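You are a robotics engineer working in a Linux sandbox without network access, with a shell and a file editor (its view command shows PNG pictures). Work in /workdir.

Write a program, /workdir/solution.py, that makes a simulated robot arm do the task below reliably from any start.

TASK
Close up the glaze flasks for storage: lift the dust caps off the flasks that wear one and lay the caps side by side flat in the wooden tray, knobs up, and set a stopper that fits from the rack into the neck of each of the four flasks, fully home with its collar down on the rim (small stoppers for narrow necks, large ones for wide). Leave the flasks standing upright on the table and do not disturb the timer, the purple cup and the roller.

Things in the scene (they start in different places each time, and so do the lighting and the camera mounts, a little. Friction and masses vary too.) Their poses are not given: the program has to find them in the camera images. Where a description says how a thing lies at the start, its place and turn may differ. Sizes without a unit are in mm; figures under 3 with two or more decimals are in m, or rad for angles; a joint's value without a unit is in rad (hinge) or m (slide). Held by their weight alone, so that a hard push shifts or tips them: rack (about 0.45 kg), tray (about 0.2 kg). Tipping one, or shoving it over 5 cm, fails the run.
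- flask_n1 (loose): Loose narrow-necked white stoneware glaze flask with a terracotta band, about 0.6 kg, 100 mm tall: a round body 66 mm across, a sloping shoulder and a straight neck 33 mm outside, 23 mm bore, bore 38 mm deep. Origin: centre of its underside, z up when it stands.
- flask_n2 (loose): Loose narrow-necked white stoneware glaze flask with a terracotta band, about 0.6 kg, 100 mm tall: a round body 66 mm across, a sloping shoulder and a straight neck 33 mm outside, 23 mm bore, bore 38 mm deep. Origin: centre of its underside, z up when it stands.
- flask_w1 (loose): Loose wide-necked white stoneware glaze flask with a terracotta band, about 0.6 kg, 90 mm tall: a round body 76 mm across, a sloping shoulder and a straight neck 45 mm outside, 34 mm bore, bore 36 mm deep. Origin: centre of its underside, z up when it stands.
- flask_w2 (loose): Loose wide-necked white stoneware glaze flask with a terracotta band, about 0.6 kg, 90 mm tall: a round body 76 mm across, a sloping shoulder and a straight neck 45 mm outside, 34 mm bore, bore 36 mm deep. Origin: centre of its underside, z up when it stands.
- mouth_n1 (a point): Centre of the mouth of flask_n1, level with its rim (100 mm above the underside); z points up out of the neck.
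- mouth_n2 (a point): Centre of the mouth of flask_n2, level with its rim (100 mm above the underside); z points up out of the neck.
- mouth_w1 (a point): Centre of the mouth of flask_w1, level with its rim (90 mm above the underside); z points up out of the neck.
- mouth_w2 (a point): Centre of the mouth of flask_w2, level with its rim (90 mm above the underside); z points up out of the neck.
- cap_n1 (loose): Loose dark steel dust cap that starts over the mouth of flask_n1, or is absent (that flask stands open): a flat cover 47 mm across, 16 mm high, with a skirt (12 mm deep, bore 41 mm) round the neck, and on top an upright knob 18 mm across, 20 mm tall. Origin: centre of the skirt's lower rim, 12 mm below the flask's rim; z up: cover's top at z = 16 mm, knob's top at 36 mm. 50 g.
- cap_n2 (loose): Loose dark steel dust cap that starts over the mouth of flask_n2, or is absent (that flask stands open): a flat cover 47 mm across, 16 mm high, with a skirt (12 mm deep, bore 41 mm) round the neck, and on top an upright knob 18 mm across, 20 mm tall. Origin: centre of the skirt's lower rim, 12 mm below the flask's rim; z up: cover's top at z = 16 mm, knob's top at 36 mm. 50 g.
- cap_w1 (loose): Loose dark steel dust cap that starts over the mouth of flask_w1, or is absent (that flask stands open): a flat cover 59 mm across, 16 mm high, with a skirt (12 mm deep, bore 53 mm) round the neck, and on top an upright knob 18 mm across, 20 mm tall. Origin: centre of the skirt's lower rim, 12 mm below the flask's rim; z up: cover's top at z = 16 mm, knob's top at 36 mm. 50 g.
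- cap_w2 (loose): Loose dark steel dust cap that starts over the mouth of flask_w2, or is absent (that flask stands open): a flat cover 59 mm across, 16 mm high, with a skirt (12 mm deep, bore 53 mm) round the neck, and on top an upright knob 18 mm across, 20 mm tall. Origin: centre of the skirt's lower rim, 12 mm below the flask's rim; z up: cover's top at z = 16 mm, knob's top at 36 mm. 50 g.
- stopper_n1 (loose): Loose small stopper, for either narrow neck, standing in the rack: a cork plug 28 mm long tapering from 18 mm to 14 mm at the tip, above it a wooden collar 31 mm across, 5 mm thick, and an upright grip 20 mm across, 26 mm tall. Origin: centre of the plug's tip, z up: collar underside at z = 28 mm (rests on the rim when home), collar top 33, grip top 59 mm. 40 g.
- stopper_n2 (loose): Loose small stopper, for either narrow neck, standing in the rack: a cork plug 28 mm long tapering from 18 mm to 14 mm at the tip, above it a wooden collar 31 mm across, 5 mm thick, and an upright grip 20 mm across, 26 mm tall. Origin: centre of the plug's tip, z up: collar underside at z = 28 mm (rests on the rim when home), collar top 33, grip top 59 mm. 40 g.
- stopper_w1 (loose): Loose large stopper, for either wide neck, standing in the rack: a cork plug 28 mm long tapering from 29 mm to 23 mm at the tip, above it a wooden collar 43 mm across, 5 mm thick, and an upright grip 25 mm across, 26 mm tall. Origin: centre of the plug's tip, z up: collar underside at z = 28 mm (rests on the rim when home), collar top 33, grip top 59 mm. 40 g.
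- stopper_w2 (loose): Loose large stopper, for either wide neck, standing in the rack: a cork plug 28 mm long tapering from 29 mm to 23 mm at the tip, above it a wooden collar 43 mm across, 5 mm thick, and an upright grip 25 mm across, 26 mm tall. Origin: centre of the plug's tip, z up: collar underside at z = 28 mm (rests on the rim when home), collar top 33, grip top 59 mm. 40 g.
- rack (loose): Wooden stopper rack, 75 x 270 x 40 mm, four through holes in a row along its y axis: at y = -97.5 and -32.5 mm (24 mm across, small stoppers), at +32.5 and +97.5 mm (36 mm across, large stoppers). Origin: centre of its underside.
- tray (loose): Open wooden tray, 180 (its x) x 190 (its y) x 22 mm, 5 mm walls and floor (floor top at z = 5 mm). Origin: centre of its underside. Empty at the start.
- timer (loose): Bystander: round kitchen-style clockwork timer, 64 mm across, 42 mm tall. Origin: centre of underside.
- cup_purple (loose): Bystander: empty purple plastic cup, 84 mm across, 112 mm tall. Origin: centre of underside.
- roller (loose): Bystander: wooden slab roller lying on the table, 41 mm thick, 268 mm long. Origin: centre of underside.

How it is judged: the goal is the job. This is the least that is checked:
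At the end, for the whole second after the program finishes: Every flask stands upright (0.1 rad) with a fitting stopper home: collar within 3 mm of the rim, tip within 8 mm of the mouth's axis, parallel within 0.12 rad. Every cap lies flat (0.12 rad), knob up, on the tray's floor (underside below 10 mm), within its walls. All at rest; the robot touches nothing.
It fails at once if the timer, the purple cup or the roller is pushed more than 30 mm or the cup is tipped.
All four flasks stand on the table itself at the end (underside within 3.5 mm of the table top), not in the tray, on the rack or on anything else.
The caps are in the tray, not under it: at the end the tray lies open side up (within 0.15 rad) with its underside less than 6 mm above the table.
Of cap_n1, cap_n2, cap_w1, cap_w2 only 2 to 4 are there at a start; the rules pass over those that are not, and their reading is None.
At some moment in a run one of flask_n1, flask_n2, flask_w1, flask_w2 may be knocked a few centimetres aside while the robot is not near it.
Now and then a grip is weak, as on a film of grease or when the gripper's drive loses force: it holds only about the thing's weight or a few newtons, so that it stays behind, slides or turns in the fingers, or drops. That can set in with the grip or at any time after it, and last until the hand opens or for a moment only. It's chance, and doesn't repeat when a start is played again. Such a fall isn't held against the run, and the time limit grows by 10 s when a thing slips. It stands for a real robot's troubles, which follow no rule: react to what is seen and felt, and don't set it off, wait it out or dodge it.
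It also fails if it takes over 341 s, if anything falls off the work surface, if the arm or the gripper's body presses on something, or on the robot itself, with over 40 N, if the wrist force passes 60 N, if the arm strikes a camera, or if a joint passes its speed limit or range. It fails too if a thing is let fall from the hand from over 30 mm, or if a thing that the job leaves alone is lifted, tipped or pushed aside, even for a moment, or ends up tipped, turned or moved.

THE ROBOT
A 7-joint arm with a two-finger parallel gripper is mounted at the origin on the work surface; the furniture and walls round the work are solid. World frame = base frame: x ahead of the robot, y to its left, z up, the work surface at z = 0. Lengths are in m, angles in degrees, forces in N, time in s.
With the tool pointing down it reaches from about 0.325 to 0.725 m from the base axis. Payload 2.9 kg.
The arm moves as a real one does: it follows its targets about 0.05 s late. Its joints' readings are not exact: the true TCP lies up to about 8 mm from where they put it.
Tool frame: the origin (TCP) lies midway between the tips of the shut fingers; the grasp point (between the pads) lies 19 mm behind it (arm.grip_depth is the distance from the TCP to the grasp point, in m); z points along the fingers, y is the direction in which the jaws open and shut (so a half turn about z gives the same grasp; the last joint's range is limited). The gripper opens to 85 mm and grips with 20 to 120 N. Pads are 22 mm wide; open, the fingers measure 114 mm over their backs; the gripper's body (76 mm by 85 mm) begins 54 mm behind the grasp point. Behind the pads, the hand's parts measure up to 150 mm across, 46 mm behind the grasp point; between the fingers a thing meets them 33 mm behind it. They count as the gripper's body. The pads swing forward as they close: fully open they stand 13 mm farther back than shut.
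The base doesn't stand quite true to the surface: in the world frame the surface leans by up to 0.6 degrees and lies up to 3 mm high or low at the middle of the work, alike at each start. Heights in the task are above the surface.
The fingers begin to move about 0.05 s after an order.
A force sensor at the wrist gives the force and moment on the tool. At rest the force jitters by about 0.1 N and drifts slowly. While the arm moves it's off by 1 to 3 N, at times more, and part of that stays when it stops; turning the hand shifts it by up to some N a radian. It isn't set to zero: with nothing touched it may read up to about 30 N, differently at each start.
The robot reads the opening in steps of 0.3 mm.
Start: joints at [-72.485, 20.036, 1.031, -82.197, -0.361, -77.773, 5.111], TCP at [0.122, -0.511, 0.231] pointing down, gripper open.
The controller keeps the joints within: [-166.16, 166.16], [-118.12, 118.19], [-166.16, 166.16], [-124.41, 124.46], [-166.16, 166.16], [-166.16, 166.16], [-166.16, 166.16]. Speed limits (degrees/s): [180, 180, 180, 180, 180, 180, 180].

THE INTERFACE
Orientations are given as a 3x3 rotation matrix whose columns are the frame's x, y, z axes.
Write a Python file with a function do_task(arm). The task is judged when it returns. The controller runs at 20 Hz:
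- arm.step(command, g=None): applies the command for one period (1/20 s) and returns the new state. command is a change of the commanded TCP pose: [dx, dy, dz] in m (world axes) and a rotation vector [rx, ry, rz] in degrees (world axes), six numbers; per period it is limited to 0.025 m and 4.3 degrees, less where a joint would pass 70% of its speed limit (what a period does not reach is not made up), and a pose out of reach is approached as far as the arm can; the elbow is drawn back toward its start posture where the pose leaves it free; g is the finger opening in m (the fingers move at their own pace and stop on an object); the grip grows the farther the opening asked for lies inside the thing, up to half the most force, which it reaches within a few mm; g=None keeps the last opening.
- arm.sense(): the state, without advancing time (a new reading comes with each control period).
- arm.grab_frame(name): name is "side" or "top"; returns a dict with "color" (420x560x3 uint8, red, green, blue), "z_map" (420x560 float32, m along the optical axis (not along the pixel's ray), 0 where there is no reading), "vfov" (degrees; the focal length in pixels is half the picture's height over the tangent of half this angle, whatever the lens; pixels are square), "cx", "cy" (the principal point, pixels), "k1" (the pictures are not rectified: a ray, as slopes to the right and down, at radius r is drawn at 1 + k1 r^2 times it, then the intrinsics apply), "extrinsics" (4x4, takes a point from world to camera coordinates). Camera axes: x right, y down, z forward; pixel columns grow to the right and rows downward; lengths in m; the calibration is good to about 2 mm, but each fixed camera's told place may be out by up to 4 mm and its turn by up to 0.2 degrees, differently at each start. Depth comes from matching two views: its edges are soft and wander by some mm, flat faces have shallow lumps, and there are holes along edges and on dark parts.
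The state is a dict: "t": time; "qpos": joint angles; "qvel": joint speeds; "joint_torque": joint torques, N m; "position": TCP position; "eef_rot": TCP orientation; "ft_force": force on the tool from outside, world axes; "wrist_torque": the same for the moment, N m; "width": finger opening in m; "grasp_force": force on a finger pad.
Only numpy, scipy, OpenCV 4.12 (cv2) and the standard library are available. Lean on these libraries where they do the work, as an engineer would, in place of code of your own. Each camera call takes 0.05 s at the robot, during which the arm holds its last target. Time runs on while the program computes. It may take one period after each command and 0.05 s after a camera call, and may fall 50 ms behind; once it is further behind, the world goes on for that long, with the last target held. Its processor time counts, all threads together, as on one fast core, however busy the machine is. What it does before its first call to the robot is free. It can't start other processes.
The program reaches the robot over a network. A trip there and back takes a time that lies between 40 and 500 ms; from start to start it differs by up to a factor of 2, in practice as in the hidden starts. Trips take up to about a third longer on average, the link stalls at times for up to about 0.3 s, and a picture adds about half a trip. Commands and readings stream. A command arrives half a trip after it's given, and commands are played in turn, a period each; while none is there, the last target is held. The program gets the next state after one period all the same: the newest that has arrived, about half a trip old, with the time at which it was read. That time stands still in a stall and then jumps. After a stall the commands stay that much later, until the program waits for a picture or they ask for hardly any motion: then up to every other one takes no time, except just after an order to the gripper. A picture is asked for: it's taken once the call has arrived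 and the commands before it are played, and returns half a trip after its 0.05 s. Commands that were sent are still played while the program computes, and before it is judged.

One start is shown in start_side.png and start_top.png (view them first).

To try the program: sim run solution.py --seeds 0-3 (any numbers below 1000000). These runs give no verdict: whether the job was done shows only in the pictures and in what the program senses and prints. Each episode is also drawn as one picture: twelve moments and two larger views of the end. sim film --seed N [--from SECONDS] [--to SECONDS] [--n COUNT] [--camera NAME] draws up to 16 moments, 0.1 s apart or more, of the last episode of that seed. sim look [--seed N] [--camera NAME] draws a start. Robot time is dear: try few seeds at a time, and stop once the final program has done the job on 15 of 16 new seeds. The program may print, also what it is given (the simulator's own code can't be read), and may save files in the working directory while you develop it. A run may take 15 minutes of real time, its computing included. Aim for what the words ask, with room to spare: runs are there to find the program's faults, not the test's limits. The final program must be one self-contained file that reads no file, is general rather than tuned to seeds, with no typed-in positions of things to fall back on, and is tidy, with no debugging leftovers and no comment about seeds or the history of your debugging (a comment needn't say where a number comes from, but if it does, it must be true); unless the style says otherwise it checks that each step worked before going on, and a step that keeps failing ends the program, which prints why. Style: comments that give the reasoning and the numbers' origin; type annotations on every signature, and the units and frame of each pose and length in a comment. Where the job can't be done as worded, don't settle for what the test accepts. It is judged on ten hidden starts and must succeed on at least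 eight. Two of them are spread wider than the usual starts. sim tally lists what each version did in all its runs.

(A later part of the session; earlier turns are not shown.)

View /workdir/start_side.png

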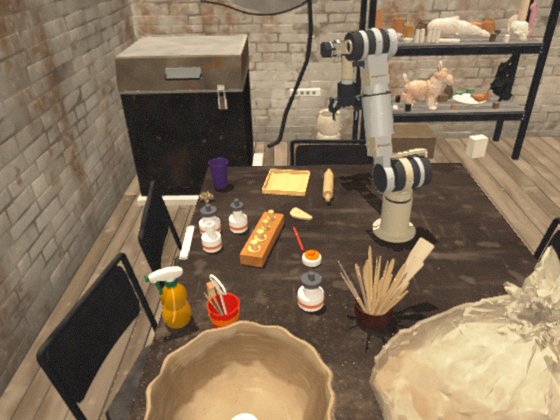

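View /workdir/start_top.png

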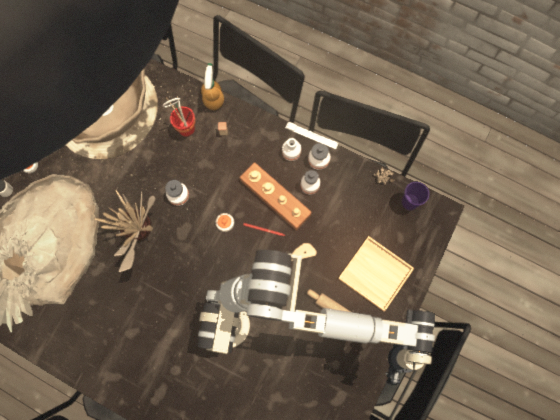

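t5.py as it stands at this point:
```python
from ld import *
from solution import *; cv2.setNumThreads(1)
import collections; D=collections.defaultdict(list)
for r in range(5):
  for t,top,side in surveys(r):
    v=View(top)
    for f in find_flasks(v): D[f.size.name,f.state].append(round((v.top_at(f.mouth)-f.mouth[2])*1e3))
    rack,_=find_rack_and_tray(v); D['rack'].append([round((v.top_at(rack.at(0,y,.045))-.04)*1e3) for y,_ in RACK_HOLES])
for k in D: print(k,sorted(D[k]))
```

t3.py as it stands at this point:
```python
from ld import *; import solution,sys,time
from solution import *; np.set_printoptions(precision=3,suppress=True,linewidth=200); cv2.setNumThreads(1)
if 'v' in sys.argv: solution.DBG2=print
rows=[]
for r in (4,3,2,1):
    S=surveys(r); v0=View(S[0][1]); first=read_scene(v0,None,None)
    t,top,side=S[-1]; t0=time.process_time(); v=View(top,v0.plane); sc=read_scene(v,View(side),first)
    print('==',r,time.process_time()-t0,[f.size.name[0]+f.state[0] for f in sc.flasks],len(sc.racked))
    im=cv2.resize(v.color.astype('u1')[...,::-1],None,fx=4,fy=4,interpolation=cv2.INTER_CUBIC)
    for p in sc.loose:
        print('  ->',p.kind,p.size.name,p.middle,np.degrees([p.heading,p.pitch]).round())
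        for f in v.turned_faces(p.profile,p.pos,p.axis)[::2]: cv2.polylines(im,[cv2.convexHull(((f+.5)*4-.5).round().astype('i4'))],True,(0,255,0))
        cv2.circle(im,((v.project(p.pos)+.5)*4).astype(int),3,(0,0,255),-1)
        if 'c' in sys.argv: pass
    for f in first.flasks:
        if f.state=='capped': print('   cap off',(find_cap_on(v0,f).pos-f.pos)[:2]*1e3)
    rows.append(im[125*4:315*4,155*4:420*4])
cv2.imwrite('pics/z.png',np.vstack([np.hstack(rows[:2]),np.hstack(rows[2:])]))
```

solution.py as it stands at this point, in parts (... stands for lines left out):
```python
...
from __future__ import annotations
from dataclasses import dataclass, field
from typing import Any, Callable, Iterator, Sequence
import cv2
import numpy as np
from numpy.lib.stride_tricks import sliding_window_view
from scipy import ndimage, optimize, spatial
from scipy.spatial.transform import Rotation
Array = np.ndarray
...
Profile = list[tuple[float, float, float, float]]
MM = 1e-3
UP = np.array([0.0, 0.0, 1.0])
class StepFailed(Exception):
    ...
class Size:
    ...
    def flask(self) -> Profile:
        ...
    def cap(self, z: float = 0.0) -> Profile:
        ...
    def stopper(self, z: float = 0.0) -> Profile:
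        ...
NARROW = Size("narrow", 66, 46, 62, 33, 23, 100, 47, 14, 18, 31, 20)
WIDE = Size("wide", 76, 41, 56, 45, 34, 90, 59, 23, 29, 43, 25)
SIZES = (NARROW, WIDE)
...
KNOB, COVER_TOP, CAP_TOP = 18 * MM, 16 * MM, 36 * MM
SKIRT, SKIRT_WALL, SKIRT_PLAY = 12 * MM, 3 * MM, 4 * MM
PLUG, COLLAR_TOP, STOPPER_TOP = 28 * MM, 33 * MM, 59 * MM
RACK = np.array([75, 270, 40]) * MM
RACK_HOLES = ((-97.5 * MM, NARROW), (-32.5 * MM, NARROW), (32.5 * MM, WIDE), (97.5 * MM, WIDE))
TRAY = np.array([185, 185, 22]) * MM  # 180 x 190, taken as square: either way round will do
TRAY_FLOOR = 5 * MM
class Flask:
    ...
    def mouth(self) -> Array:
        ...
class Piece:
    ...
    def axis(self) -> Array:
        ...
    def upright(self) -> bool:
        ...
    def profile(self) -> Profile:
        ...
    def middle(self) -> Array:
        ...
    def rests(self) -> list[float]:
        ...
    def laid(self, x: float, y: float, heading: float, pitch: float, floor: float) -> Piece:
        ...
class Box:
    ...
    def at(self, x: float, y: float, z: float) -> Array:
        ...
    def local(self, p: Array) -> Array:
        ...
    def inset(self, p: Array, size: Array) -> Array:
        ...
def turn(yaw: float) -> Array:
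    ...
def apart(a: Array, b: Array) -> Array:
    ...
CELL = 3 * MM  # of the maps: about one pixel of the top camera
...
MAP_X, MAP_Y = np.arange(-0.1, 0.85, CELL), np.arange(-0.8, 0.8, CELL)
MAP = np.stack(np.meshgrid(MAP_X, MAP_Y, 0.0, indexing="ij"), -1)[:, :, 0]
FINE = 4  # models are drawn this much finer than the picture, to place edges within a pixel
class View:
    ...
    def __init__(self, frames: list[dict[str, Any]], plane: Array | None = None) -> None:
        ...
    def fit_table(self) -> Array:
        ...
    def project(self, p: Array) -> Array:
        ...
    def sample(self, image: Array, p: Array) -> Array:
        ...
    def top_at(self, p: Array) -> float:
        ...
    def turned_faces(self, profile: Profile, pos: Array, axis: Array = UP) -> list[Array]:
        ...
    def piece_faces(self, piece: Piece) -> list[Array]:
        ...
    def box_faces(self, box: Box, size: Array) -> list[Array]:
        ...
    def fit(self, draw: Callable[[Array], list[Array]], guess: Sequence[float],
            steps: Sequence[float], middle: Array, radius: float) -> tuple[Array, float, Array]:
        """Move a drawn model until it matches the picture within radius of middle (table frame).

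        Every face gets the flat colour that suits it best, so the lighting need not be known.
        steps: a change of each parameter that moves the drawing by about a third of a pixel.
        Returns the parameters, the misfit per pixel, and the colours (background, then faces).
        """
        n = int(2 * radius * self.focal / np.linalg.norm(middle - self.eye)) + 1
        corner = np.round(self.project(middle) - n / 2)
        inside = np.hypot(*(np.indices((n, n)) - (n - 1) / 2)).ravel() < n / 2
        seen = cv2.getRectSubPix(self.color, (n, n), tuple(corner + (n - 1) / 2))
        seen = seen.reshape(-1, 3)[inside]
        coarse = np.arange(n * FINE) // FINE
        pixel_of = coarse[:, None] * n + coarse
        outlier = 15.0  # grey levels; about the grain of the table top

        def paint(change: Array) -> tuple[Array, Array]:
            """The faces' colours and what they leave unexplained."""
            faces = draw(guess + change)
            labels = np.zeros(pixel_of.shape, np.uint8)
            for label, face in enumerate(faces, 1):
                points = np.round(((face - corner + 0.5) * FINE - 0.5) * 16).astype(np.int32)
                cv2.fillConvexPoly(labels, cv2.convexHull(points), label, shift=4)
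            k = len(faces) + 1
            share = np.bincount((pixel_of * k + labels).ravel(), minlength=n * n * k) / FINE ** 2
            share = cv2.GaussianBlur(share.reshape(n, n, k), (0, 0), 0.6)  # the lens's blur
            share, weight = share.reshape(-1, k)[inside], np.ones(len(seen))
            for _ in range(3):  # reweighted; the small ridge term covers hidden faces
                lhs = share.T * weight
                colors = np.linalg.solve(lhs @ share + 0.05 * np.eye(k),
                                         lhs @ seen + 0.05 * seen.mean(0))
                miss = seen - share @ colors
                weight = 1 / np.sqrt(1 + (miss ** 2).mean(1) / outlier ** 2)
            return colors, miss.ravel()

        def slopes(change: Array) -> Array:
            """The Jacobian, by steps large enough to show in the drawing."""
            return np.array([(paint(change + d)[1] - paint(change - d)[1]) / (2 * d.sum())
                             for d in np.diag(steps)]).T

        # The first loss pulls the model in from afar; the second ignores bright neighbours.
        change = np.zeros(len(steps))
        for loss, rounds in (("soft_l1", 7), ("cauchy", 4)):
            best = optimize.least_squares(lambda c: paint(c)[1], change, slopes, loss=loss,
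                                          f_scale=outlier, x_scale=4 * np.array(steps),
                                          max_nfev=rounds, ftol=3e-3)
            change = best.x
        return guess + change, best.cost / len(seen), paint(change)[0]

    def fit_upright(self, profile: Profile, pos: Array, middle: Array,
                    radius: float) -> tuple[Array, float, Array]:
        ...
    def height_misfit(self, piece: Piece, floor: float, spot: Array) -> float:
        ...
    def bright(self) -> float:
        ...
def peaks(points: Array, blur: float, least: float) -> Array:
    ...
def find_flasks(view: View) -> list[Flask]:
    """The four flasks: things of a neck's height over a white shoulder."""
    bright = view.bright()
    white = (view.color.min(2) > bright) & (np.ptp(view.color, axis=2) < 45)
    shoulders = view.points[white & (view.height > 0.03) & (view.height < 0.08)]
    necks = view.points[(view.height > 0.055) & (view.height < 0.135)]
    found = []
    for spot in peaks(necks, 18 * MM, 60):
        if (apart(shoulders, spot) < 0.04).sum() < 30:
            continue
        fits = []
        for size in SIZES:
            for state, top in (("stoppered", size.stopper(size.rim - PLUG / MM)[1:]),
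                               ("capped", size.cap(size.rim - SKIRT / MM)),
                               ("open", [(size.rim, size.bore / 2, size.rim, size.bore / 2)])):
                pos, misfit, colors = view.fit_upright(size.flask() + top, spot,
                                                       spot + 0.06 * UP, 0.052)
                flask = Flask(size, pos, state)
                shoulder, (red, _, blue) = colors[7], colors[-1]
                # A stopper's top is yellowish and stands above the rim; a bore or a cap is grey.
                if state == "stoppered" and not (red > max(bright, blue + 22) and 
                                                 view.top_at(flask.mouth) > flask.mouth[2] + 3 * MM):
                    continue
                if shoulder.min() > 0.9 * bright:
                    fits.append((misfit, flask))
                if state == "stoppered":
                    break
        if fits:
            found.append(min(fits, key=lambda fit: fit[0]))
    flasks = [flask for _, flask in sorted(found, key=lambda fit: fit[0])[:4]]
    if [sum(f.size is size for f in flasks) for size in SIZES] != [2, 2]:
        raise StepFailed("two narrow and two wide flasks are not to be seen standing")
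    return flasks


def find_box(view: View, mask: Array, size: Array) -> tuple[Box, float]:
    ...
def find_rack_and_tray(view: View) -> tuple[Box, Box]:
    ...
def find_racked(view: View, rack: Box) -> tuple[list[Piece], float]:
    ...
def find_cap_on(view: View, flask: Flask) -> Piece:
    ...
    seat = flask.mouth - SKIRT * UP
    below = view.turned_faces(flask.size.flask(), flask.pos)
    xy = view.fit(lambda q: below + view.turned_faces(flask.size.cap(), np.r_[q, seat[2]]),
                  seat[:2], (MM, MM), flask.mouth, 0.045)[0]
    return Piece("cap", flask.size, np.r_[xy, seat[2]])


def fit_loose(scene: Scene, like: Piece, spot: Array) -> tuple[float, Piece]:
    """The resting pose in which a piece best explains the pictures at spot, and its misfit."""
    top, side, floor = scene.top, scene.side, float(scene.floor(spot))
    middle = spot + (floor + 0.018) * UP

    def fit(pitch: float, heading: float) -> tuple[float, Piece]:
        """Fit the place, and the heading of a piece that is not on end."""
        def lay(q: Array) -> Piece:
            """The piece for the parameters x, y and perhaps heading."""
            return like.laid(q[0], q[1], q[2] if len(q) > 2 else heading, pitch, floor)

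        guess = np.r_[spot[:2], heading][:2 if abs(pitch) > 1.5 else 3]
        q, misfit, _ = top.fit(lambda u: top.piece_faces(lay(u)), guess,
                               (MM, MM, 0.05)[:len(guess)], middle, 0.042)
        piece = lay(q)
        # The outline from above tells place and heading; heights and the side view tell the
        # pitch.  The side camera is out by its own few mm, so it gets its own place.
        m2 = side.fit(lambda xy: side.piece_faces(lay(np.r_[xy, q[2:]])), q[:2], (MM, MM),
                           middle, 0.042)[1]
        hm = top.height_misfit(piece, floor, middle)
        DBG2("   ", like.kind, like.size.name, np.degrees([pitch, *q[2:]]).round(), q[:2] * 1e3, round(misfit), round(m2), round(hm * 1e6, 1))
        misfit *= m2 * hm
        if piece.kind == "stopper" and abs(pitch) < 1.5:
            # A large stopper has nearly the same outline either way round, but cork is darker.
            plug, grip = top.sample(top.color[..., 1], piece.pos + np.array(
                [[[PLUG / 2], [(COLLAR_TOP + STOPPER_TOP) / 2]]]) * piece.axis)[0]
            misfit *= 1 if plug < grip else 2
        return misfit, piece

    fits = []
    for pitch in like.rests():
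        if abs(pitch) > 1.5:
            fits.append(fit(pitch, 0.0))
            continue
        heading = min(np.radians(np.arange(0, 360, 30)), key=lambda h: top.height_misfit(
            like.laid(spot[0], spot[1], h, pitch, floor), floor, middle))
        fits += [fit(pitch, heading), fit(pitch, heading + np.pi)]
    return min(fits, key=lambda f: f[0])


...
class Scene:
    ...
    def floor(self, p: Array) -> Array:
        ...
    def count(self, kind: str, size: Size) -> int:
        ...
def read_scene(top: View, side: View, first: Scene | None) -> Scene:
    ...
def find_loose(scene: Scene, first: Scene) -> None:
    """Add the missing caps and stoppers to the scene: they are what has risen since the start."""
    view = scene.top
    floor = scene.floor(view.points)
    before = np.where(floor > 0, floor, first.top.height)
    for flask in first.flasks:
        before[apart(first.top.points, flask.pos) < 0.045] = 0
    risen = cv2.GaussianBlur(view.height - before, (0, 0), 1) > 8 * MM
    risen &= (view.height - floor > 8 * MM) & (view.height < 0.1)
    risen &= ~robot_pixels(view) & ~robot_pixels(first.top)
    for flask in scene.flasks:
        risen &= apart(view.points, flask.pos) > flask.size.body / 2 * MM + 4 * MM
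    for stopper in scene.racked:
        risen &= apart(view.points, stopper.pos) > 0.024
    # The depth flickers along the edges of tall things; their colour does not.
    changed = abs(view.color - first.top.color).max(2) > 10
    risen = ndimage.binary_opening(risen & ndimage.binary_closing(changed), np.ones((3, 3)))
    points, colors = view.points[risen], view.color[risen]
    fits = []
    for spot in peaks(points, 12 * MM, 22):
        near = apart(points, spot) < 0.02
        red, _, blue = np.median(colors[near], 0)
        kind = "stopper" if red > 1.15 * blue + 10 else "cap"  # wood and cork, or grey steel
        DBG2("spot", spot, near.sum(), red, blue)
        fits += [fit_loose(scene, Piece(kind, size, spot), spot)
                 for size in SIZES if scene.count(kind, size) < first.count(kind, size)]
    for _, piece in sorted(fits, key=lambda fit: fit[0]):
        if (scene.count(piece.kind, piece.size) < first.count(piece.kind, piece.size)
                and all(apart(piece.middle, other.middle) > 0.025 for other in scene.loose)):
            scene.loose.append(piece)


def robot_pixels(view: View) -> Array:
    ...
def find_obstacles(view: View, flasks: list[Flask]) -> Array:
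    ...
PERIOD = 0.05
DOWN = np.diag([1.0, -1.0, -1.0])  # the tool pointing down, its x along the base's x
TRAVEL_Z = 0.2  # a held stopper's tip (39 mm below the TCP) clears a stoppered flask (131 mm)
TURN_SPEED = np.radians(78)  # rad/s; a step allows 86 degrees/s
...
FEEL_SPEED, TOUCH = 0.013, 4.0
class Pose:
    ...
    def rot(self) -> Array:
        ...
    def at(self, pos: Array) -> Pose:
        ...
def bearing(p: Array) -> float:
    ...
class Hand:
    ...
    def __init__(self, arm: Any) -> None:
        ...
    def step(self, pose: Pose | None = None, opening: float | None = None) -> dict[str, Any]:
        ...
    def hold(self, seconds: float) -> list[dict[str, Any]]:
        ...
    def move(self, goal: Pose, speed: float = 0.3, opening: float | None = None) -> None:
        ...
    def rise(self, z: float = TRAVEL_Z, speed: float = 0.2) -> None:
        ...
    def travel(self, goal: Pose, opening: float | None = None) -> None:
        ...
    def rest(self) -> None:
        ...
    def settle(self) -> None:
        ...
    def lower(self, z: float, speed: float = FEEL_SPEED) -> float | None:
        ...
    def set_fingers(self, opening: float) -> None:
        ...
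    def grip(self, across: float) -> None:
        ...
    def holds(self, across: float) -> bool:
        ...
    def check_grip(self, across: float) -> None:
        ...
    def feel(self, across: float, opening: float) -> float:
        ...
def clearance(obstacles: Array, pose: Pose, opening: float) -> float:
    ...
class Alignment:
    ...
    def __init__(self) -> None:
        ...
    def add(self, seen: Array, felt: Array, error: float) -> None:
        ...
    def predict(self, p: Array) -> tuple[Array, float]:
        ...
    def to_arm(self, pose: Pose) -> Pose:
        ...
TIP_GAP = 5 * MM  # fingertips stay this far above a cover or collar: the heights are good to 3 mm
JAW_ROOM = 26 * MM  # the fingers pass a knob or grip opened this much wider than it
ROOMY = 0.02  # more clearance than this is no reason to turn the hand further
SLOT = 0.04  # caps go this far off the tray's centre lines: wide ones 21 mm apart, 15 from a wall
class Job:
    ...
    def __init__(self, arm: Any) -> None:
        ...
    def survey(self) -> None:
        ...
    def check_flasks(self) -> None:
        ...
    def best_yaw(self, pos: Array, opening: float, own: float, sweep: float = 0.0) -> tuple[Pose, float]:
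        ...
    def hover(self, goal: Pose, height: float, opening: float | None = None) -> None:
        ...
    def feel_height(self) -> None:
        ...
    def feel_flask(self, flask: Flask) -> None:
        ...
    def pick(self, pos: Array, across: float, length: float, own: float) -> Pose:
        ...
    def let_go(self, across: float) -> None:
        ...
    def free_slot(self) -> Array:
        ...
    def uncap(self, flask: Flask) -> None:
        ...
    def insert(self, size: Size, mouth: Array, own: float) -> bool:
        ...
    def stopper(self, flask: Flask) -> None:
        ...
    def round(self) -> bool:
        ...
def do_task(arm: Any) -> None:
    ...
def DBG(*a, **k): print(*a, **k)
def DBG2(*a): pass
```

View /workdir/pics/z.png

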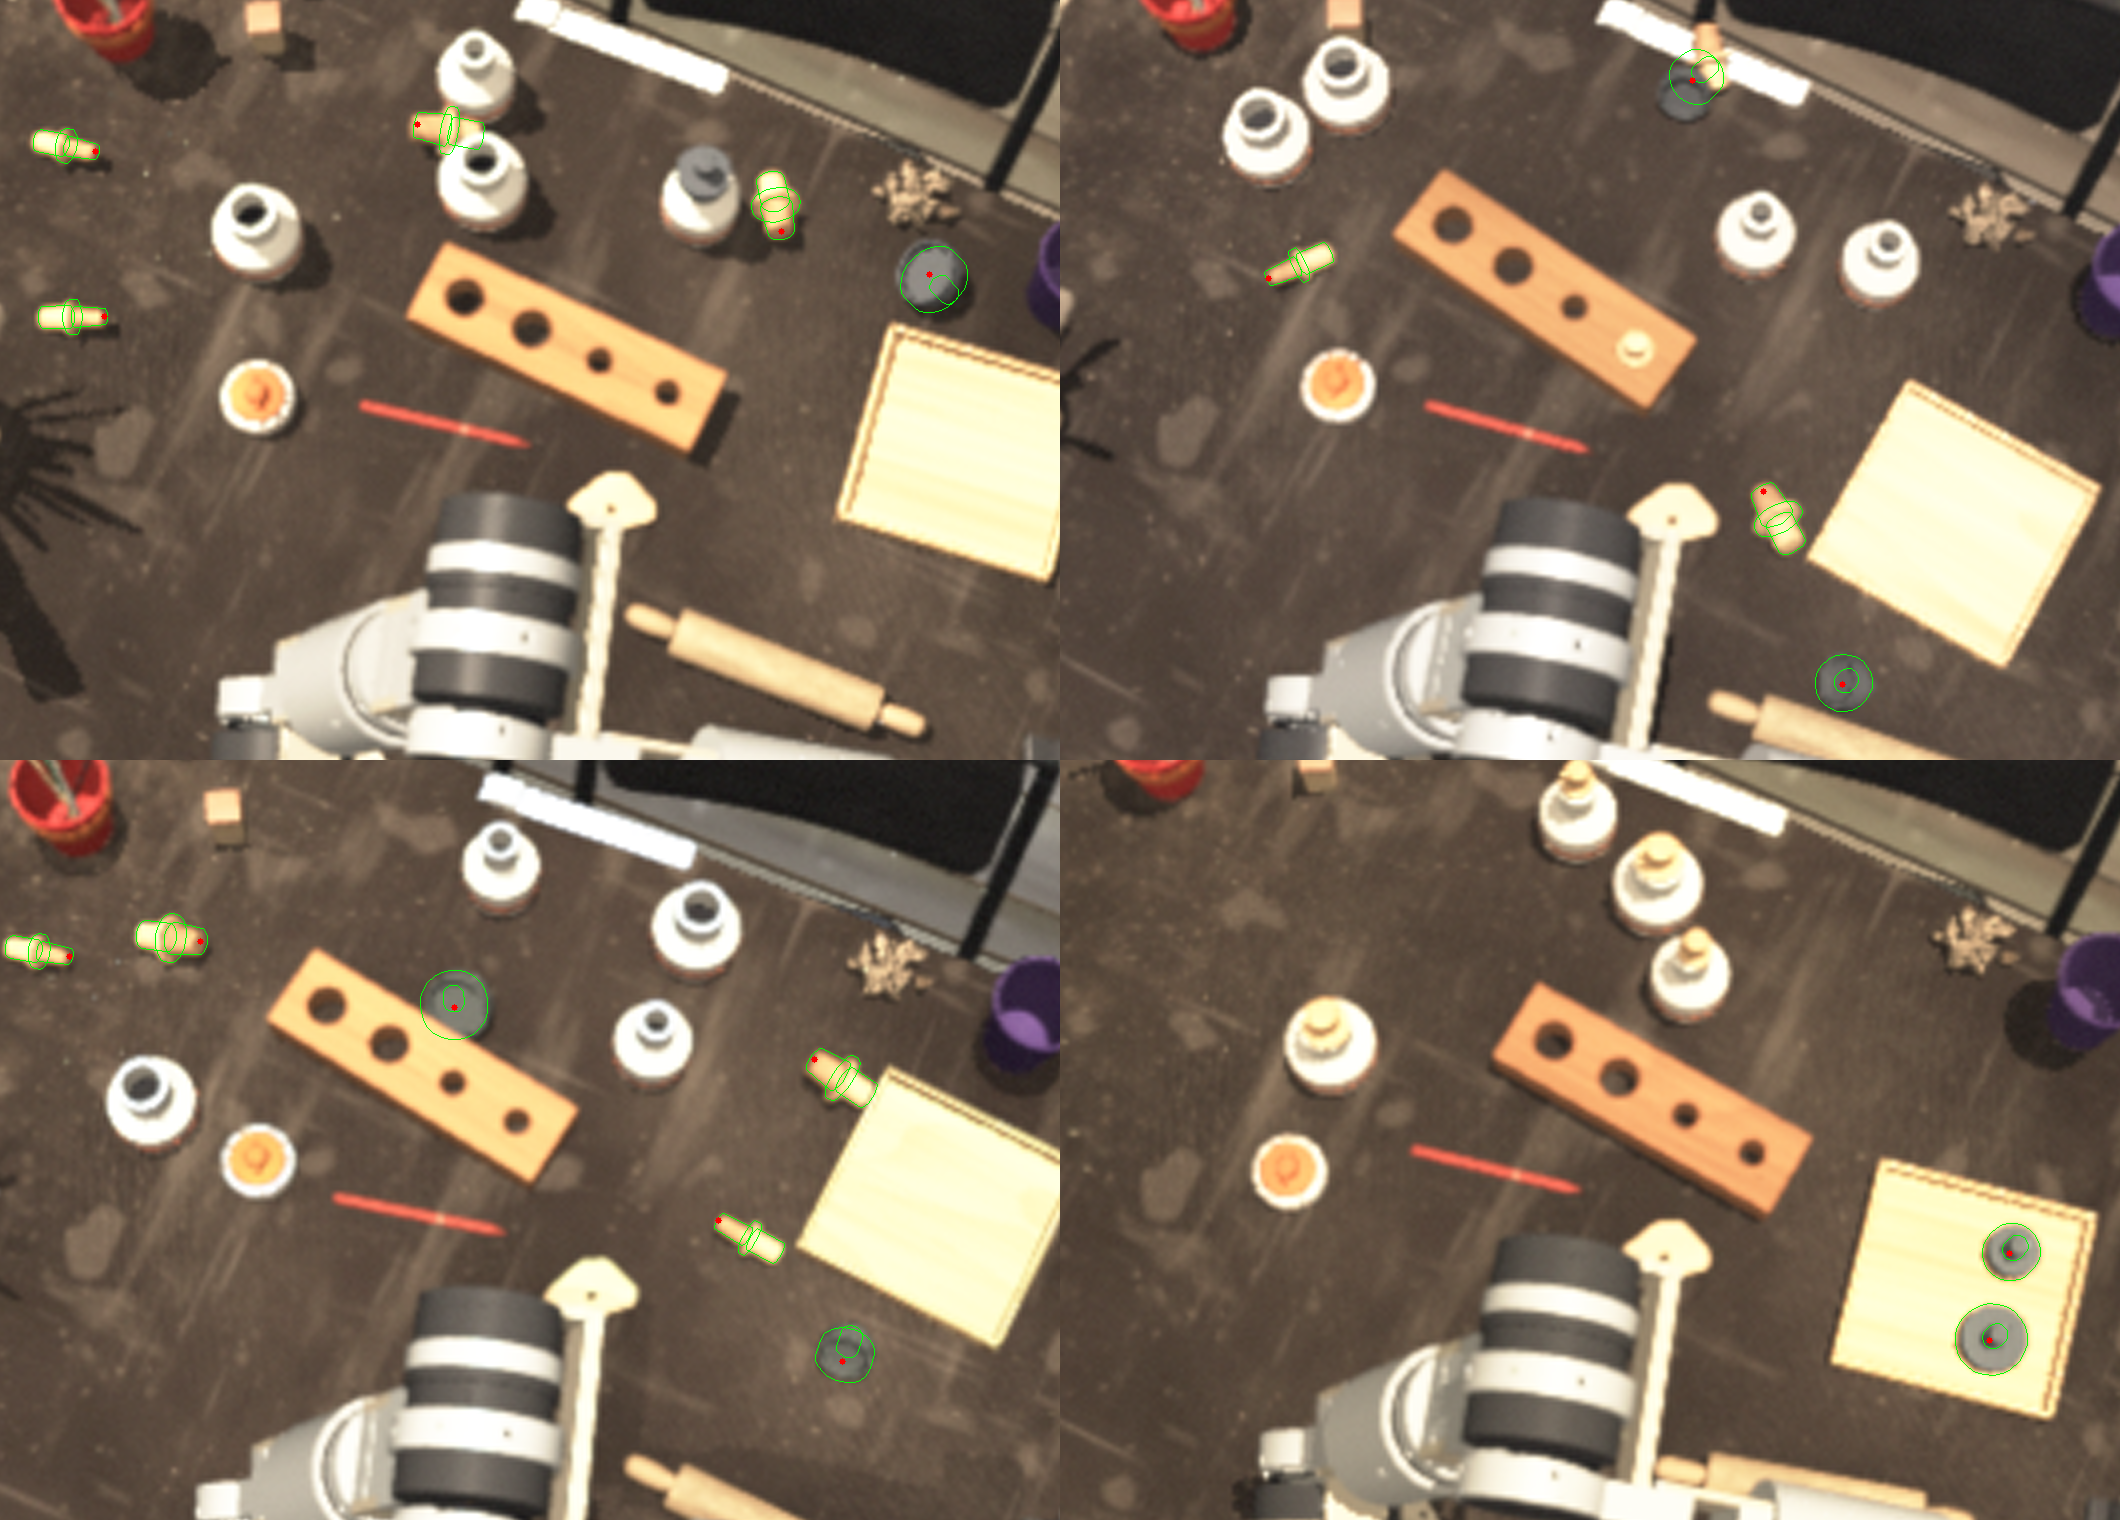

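```bash
cd /workdir; python3 - <<'E'
s=open('solution.py').read()
a=s.index("                shoulder, (red, _, blue)"); b=s.index("        if fits:\n            found")
s=s[:a]+'''                shoulder, (red, _, blue) = colors[7], colors[-1]
                # The depth shows an open mouth over 10 mm below the rim, a closed one over 10 mm
                # above it.  A stopper's top is yellowish, a cap grey.
                closed = view.top_at(flask.mouth) > flask.mouth[2]
                wooden = red > max(bright, blue + 22)
                looks = "open" if not closed else "stoppered" if wooden else "capped"
                if looks == state and shoulder.min() > 0.9 * bright:
                    fits.append((misfit, flask))
                    break
'''+s[b:]
s=s.replace('''            steps: Sequence[float], middle: Array, radius: float) -> tuple[Array, float, Array]:''','''            steps: Sequence[float], middle: Array, radius: float,
            backdrop: View | None = None) -> tuple[Array, float, Array]:''')
s=s.replace('''        Returns the parameters, the misfit''','''        backdrop: an earlier view without the thing; with none the background is taken as plain.
        Returns the parameters, the misfit''')
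s=s.replace('''        seen = cv2.getRectSubPix(self.color, (n, n), tuple(corner + (n - 1) / 2))
        seen = seen.reshape(-1, 3)[inside]
''','''        seen, behind = (cv2.getRectSubPix(view.color, (n, n), tuple(corner + (n - 1) / 2))
                        .reshape(-1, 3)[inside] for view in (self, backdrop or self))
        pattern = behind - behind.mean(0) if backdrop else 0.0
''')
s=s.replace('''            for _ in range(3):  # reweighted; the small ridge term covers hidden faces
                lhs = share.T * weight
                colors = np.linalg.solve(lhs @ share + 0.05 * np.eye(k),
                                         lhs @ seen + 0.05 * seen.mean(0))
                miss = seen - share @ colors''','''            plain = seen - share[:, :1] * pattern
            for _ in range(3):  # reweighted; the small ridge term covers hidden faces
                lhs = share.T * weight
                colors = np.linalg.solve(lhs @ share + 0.05 * np.eye(k),
                                         lhs @ plain + 0.05 * seen.mean(0))
                miss = plain - share @ colors''')
s=s.replace("def fit_loose(scene: Scene, like","def fit_loose(scene: Scene, first: Scene, like").replace("fit_loose(scene, Piece","fit_loose(scene, first, Piece")
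s=s.replace("(MM, MM, 0.05)[:len(guess)], middle, 0.042)","(MM, MM, 0.05)[:len(guess)], middle, 0.042, first.top)").replace("                           middle, 0.042)[1]","                           middle, 0.042, first.side)[1]")
s=s.replace('''        DBG2("spot"''','''        # The outline of the change centres the guess better than the depth does.
        outline = view.points[changed & (apart(view.points, spot) < 0.036) & (view.height < 0.1)]
        spot = np.r_[outline[:, :2].mean(0), 0]
        DBG2("spot"''')
s=s.replace('''        fits += [fit(pitch, heading), fit(pitch, heading + np.pi)]''','''        others = (np.pi,) if like.kind == "stopper" else (-0.6, 0.6)
        fits += [fit(pitch, heading + other) for other in (0, *others)]''')
open('solution.py','w').write(s)
E
sed -i 's/first=read_scene(v0,None,None)/first=read_scene(v0,View(S[0][2]),None)/' t3.py
OMP_NUM_THREADS=1 python3 t5.py & OMP_NUM_THREADS=1 python3 t3.py v > o.txt; wait; grep -v -e '    stopper' -e 'cap off' o.txt
```

View /workdir/pics/z.png

```text
('wide', 'capped') [13, 15, 16, 16, 18, 18, 19, 19, 20, 20, 21]
('narrow', 'capped') [12, 12, 13, 14, 14, 15, 15, 15, 15, 16, 16, 16, 16, 17, 18, 18]
rack [[-26, -25, -5, -1], [-15, -15, -4, -3], [-13, -18, -5, -2], [-13, -13, 2, 23], [-9, -11, -1, 22], [-7, -3, -16, -23], [-6, -4, -17, -24], [20, 24, 26, 27], [23, 25, 28, 27], [24, 23, 27, 28], [24, 23, 29, 28], [24, 24, 27, 26], [25, 25, 25, 26], [26, 25, 24, 23], [26, 28, 23, 24], [26, 28, 25, 24], [27, 29, 23, 23]]
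('wide', 'open') [-21, -21, -20, -20, -20, -19, -19, -18, -18, -18, -17, -17, -16, -16, -16, -15, -15, -15, -14, -14, -13]
('narrow', 'open') [-19, -18, -18, -17, -15, -15, -14, -14, -14, -13, -13, -13, -13, -13, -12, -11]
('wide', 'stoppered') [23, 27]
('narrow', 'stoppered') [17, 20]
spot [0.298 0.381 0.   ] 74 244.33334 132.0
spot [0.439 0.457 0.   ] 56 246.16666 135.16667
spot [0.592 0.157 0.   ] 81 246.66667 140.66667
spot [ 0.649 -0.145  0.   ] 89 240.33333 131.66667
spot [ 0.649 -0.296  0.   ] 110 143.83334 132.83334
    cap wide [90.] [ 657.914 -284.842] 229 166 34.3
    cap wide [-90.] [ 652.808 -284.71 ] 207 165 44.4
    cap wide [-0. 97.] [ 651.574 -292.491] 261 163 42.2
    cap wide [-0. 58.] [ 648.206 -292.029] 242 212 52.7
    cap wide [ -0. 117.] [ 651.764 -291.125] 268 171 44.1
    cap wide [-46. 270.] [ 650.02  -293.676] 150 124 27.5
    cap wide [-46. 270.] [ 650.153 -294.014] 150 124 28.3
    cap wide [-46. 284.] [ 653.45  -288.015] 128 118 20.6
spot [ 0.727 -0.422  0.   ] 37 78.333336 88.666664
    cap wide [90.] [ 740.486 -416.972] 109 51 84.0
    cap wide [-90.] [ 732.53  -412.882] 103 43 84.8
    cap wide [ -0. 311.] [ 736.965 -423.214] 92 82 81.9
    cap wide [ -0. 291.] [ 734.044 -418.092] 82 86 82.8
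    cap wide [ -0. 367.] [ 733.181 -416.472] 113 43 79.1
    cap wide [-46. 261.] [ 727.653 -421.285] 106 36 85.4
    cap wide [-46. 117.] [ 737.526 -423.983] 90 66 78.4
    cap wide [-46. 274.] [ 731.221 -418.98 ] 96 35 85.6
== 4 8.500683941 ['nc', 'wo', 'no', 'wo'] 0
  -> stopper narrow [0.3   0.381 0.016] [472. -12.]
  -> stopper narrow [0.44  0.463 0.016] [100. -12.]
  -> cap wide [ 0.731 -0.419  0.026] [274. -46.]
  -> stopper wide [ 0.655 -0.14   0.021] [ 30. -19.]
  -> stopper wide [0.596 0.152 0.021] [292. -19.]
spot [ 0.281 -0.321  0.   ] 85 105.333336 98.0
    cap narrow [90.] [ 281.1   -321.844] 70 107 38.2
    cap narrow [-90.] [ 280.204 -319.057] 66 131 51.0
    cap narrow [ -0. 131.] [ 288.825 -322.76 ] 86 128 48.4
    cap narrow [-0. 69.] [ 275.594 -327.34 ] 86 132 43.1
    cap narrow [ -0. 180.] [ 282.977 -320.04 ] 71 171 46.0
    cap narrow [-36. 300.] [ 281.637 -317.294] 66 148 28.1
    cap narrow [-36. 286.] [ 283.982 -316.781] 66 150 33.0
    cap narrow [-36. 334.] [ 281.993 -318.459] 71 142 41.5
spot [ 0.382 -0.207  0.   ] 99 245.66667 146.0
spot [0.392 0.268 0.   ] 69 242.33333 136.66667
spot [0.703 0.036 0.   ] 98 109.333336 100.83333
    cap narrow [90.] [701.295  40.654] 236 309 42.3
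    cap narrow [-90.] [702.912  35.728] 278 342 44.1
    cap narrow [-0.  2.] [702.612  37.393] 251 341 39.4
    cap narrow [-0. -3.] [702.734  35.743] 257 348 39.7
    cap narrow [-0. 72.] [699.329  37.099] 246 378 44.4
    cap narrow [-36.  -8.] [704.137  37.226] 243 398 32.0
    cap narrow [-36. -31.] [696.608  37.604] 227 388 42.0
    cap narrow [-36.  -5.] [699.131  36.686] 246 369 32.4
== 3 4.945300571000001 ['no', 'no', 'wo', 'wo'] 1
  -> stopper narrow [0.392 0.269 0.016] [326. -12.]
  -> stopper wide [ 0.382 -0.207  0.021] [231.  20.]
  -> cap narrow [ 0.282 -0.317  0.024] [300. -36.]
  -> cap narrow [0.699 0.037 0.024] [ -5. -36.]
spot [ 0.373 -0.339  0.   ] 97 113.333336 100.333336
    cap narrow [90.] [ 374.694 -338.752] 50 68 26.6
    cap narrow [-90.] [ 370.751 -338.178] 46 89 41.0
    cap narrow [-0. -3.] [ 370.011 -338.694] 47 108 30.2
    cap narrow [ -0. -14.] [ 370.449 -338.272] 47 105 34.0
    cap narrow [-0. 36.] [ 369.986 -338.391] 59 85 32.4
    cap narrow [-36.  -8.] [ 369.132 -338.616] 30 82 15.6
    cap narrow [-36. -13.] [ 370.791 -337.689] 35 85 19.8
    cap narrow [-36.  -2.] [ 369.683 -338.107] 32 79 14.3
    cap wide [90.] [ 366.713 -339.978] 60 81 41.9
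    cap wide [-90.] [ 373.484 -339.546] 61 97 67.6
    cap wide [-0. -6.] [ 367.481 -338.192] 51 106 51.5
    cap wide [ -0. -18.] [ 368.686 -336.26 ] 51 101 52.7
    cap wide [-0.  7.] [ 368.284 -340.417] 54 110 46.4
    cap wide [-46.   4.] [ 371.054 -338.061] 57 86 46.9
    cap wide [-46. -73.] [ 371.917 -338.738] 49 107 57.3
    cap wide [-46.  70.] [ 371.981 -339.071] 50 87 56.1
spot [ 0.435 -0.228  0.   ] 62 252.0 155.0
spot [0.428 0.448 0.   ] 62 247.33334 141.5
spot [0.483 0.337 0.   ] 87 242.0 131.66667
spot [0.53 0.08 0.  ] 101 127.666664 114.0
    cap narrow [90.] [533.18   83.555] 104 180 45.5
    cap narrow [-90.] [527.61   80.526] 96 153 46.5
    cap narrow [ -0. 188.] [526.802  80.864] 127 226 47.9
    cap narrow [ -0. 146.] [530.308  78.543] 150 186 46.8
    cap narrow [ -0. 221.] [528.884  82.787] 116 175 49.6
    cap narrow [-36.  -3.] [527.257  79.727] 94 173 32.2
    cap narrow [-36.  -3.] [527.285  79.707] 94 168 32.2
    cap narrow [-36.   3.] [527.703  80.191] 95 168 31.2
    cap wide [90.] [537.353  85.959] 145 193 47.3
    cap wide [-90.] [532.879  83.678] 113 176 59.6
    cap wide [ -0. 148.] [529.649  80.25 ] 148 193 57.1
    cap wide [ -0. 113.] [526.9    77.509] 146 162 60.5
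    cap wide [ -0. 189.] [530.393  82.148] 145 213 63.3
    cap wide [-46. -17.] [532.493  79.455] 102 168 49.6
    cap wide [-46. -21.] [532.679  78.84 ] 101 168 50.1
    cap wide [-46. -17.] [532.303  79.38 ] 102 168 49.7
spot [ 0.592 -0.246  0.   ] 91 243.33333 135.33333
== 2 7.666489427000002 ['no', 'wo', 'no', 'wo'] 0
  -> cap narrow [ 0.37  -0.338  0.024] [ -2. -36.]
  -> stopper narrow [ 0.434 -0.227  0.016] [266. -12.]
  -> stopper narrow [0.43  0.448 0.016] [460. -12.]
  -> stopper wide [0.486 0.343 0.021] [100. -19.]
  -> cap wide [0.532 0.079 0.026] [-17. -46.]
  -> stopper wide [ 0.596 -0.248  0.021] [267. -19.]
spot [ 0.392 -0.396  0.   ] 109 161.0 141.66667
    cap narrow [90.] [ 391.475 -395.205] 235 160 16.9
    cap narrow [-90.] [ 391.553 -396.162] 241 245 25.4
    cap narrow [ -0. 277.] [ 388.6   -393.171] 383 216 38.7
    cap narrow [ -0. 228.] [ 394.564 -393.486] 404 240 43.0
    cap narrow [ -0. 308.] [ 390.135 -394.569] 358 236 40.6
    cap narrow [-36. 304.] [ 390.89  -394.862] 261 232 29.7
    cap narrow [-36. 269.] [ 391.762 -395.46 ] 266 227 29.7
    cap narrow [-36. 328.] [ 392.413 -395.85 ] 259 215 31.7
    cap wide [90.] [ 393.734 -396.432] 90 150 12.7
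    cap wide [-90.] [ 392.072 -395.869] 110 256 54.0
    cap wide [-0. 42.] [ 386.984 -395.188] 345 268 59.1
    cap wide [-0. 16.] [ 386.972 -394.028] 296 282 58.3
    cap wide [ -0. 101.] [ 389.071 -396.718] 334 274 56.8
    cap wide [-46. 263.] [ 389.073 -394.293] 128 253 44.6
    cap wide [-46. 243.] [ 389.245 -394.29 ] 132 244 45.9
    cap wide [-46. 315.] [ 388.707 -394.02 ] 130 256 48.7
spot [ 0.468 -0.382  0.   ] 111 159.0 138.0
    cap narrow [90.] [ 470.421 -382.229] 83 173 15.5
    cap narrow [-90.] [ 467.862 -382.141] 103 220 33.7
    cap narrow [ -0. 149.] [ 470.543 -384.168] 168 206 35.5
    cap narrow [ -0. 111.] [ 466.672 -385.26 ] 165 208 36.7
    cap narrow [ -0. 189.] [ 469.368 -379.893] 172 215 34.8
    cap narrow [-36.  42.] [ 464.817 -380.691] 106 195 23.3
    cap narrow [-36.   2.] [ 464.807 -380.324] 120 179 23.4
    cap narrow [-36.  42.] [ 464.769 -380.727] 106 194 23.2
    cap wide [90.] [ 468.185 -381.313] 232 205 22.4
    cap wide [-90.] [ 463.069 -379.985] 142 271 56.5
    cap wide [-0. 49.] [ 460.437 -384.153] 239 242 51.5
    cap wide [-0. 21.] [ 464.067 -379.069] 237 230 52.5
    cap wide [ -0. 105.] [ 463.727 -385.658] 216 284 56.1
    cap wide [-46.  30.] [ 466.965 -377.021] 118 234 40.2
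    cap wide [-46.  27.] [ 467.216 -377.246] 119 227 40.2
    cap wide [-46.  34.] [ 466.801 -376.664] 120 236 39.8
== 1 3.9292060470000045 ['ws', 'ws', 'ns', 'ns'] 0
  -> cap wide [ 0.394 -0.396  0.013] [ 0. 90.]
  -> cap narrow [ 0.47  -0.382  0.013] [ 0. 90.]
```

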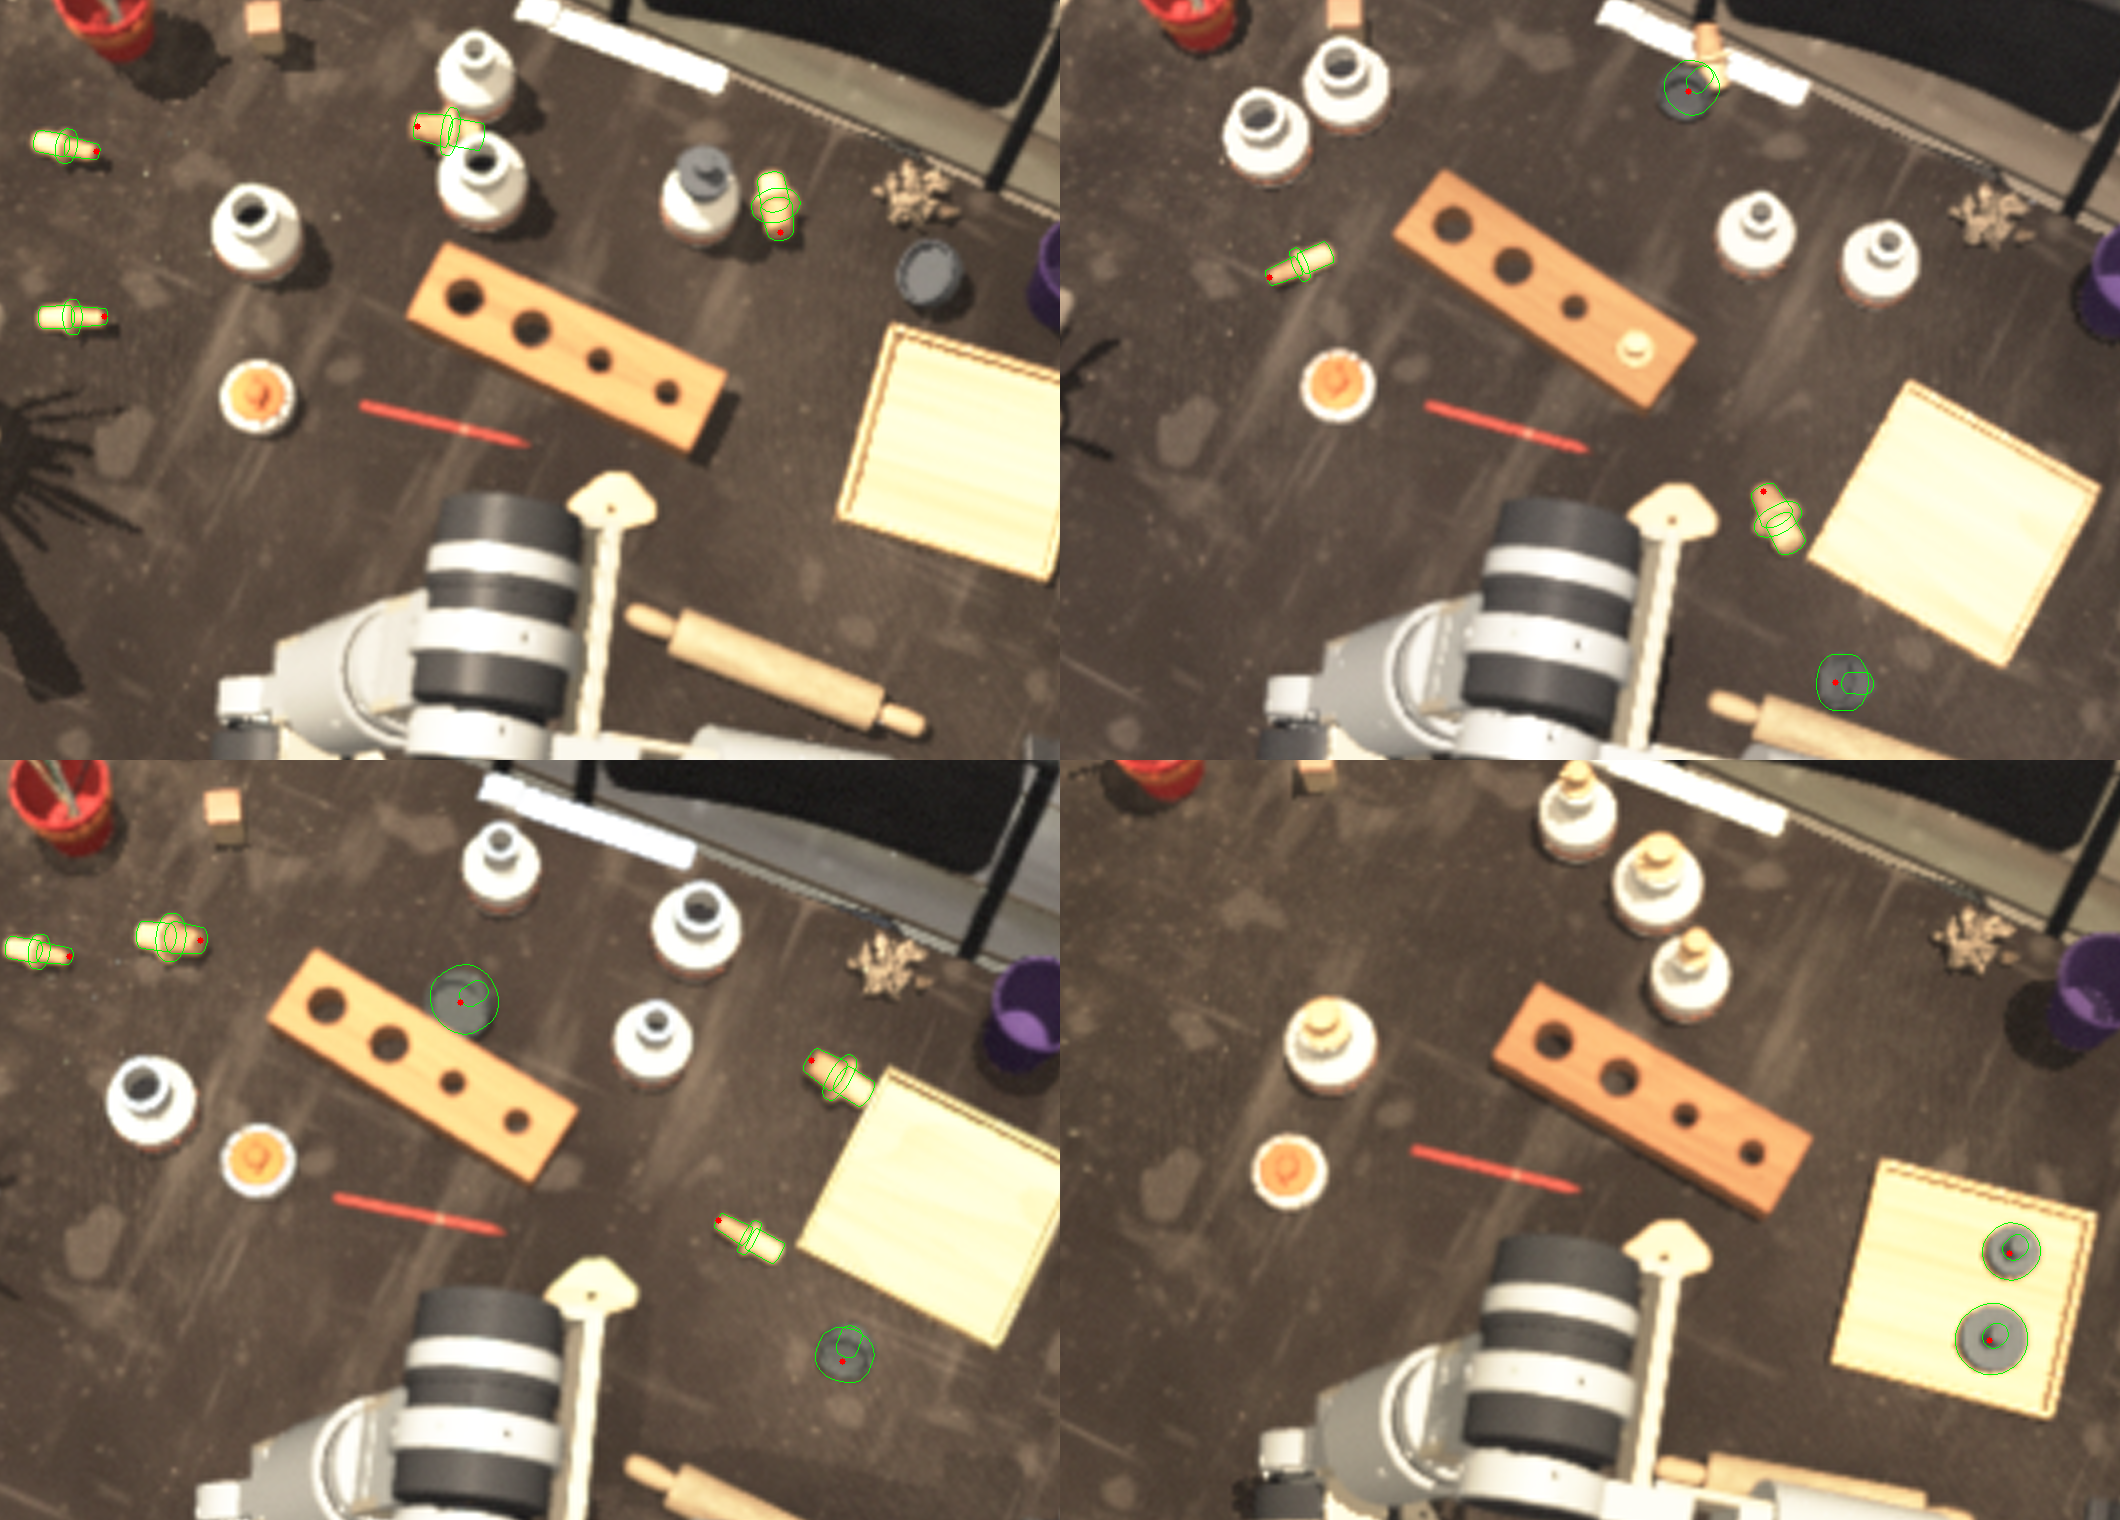

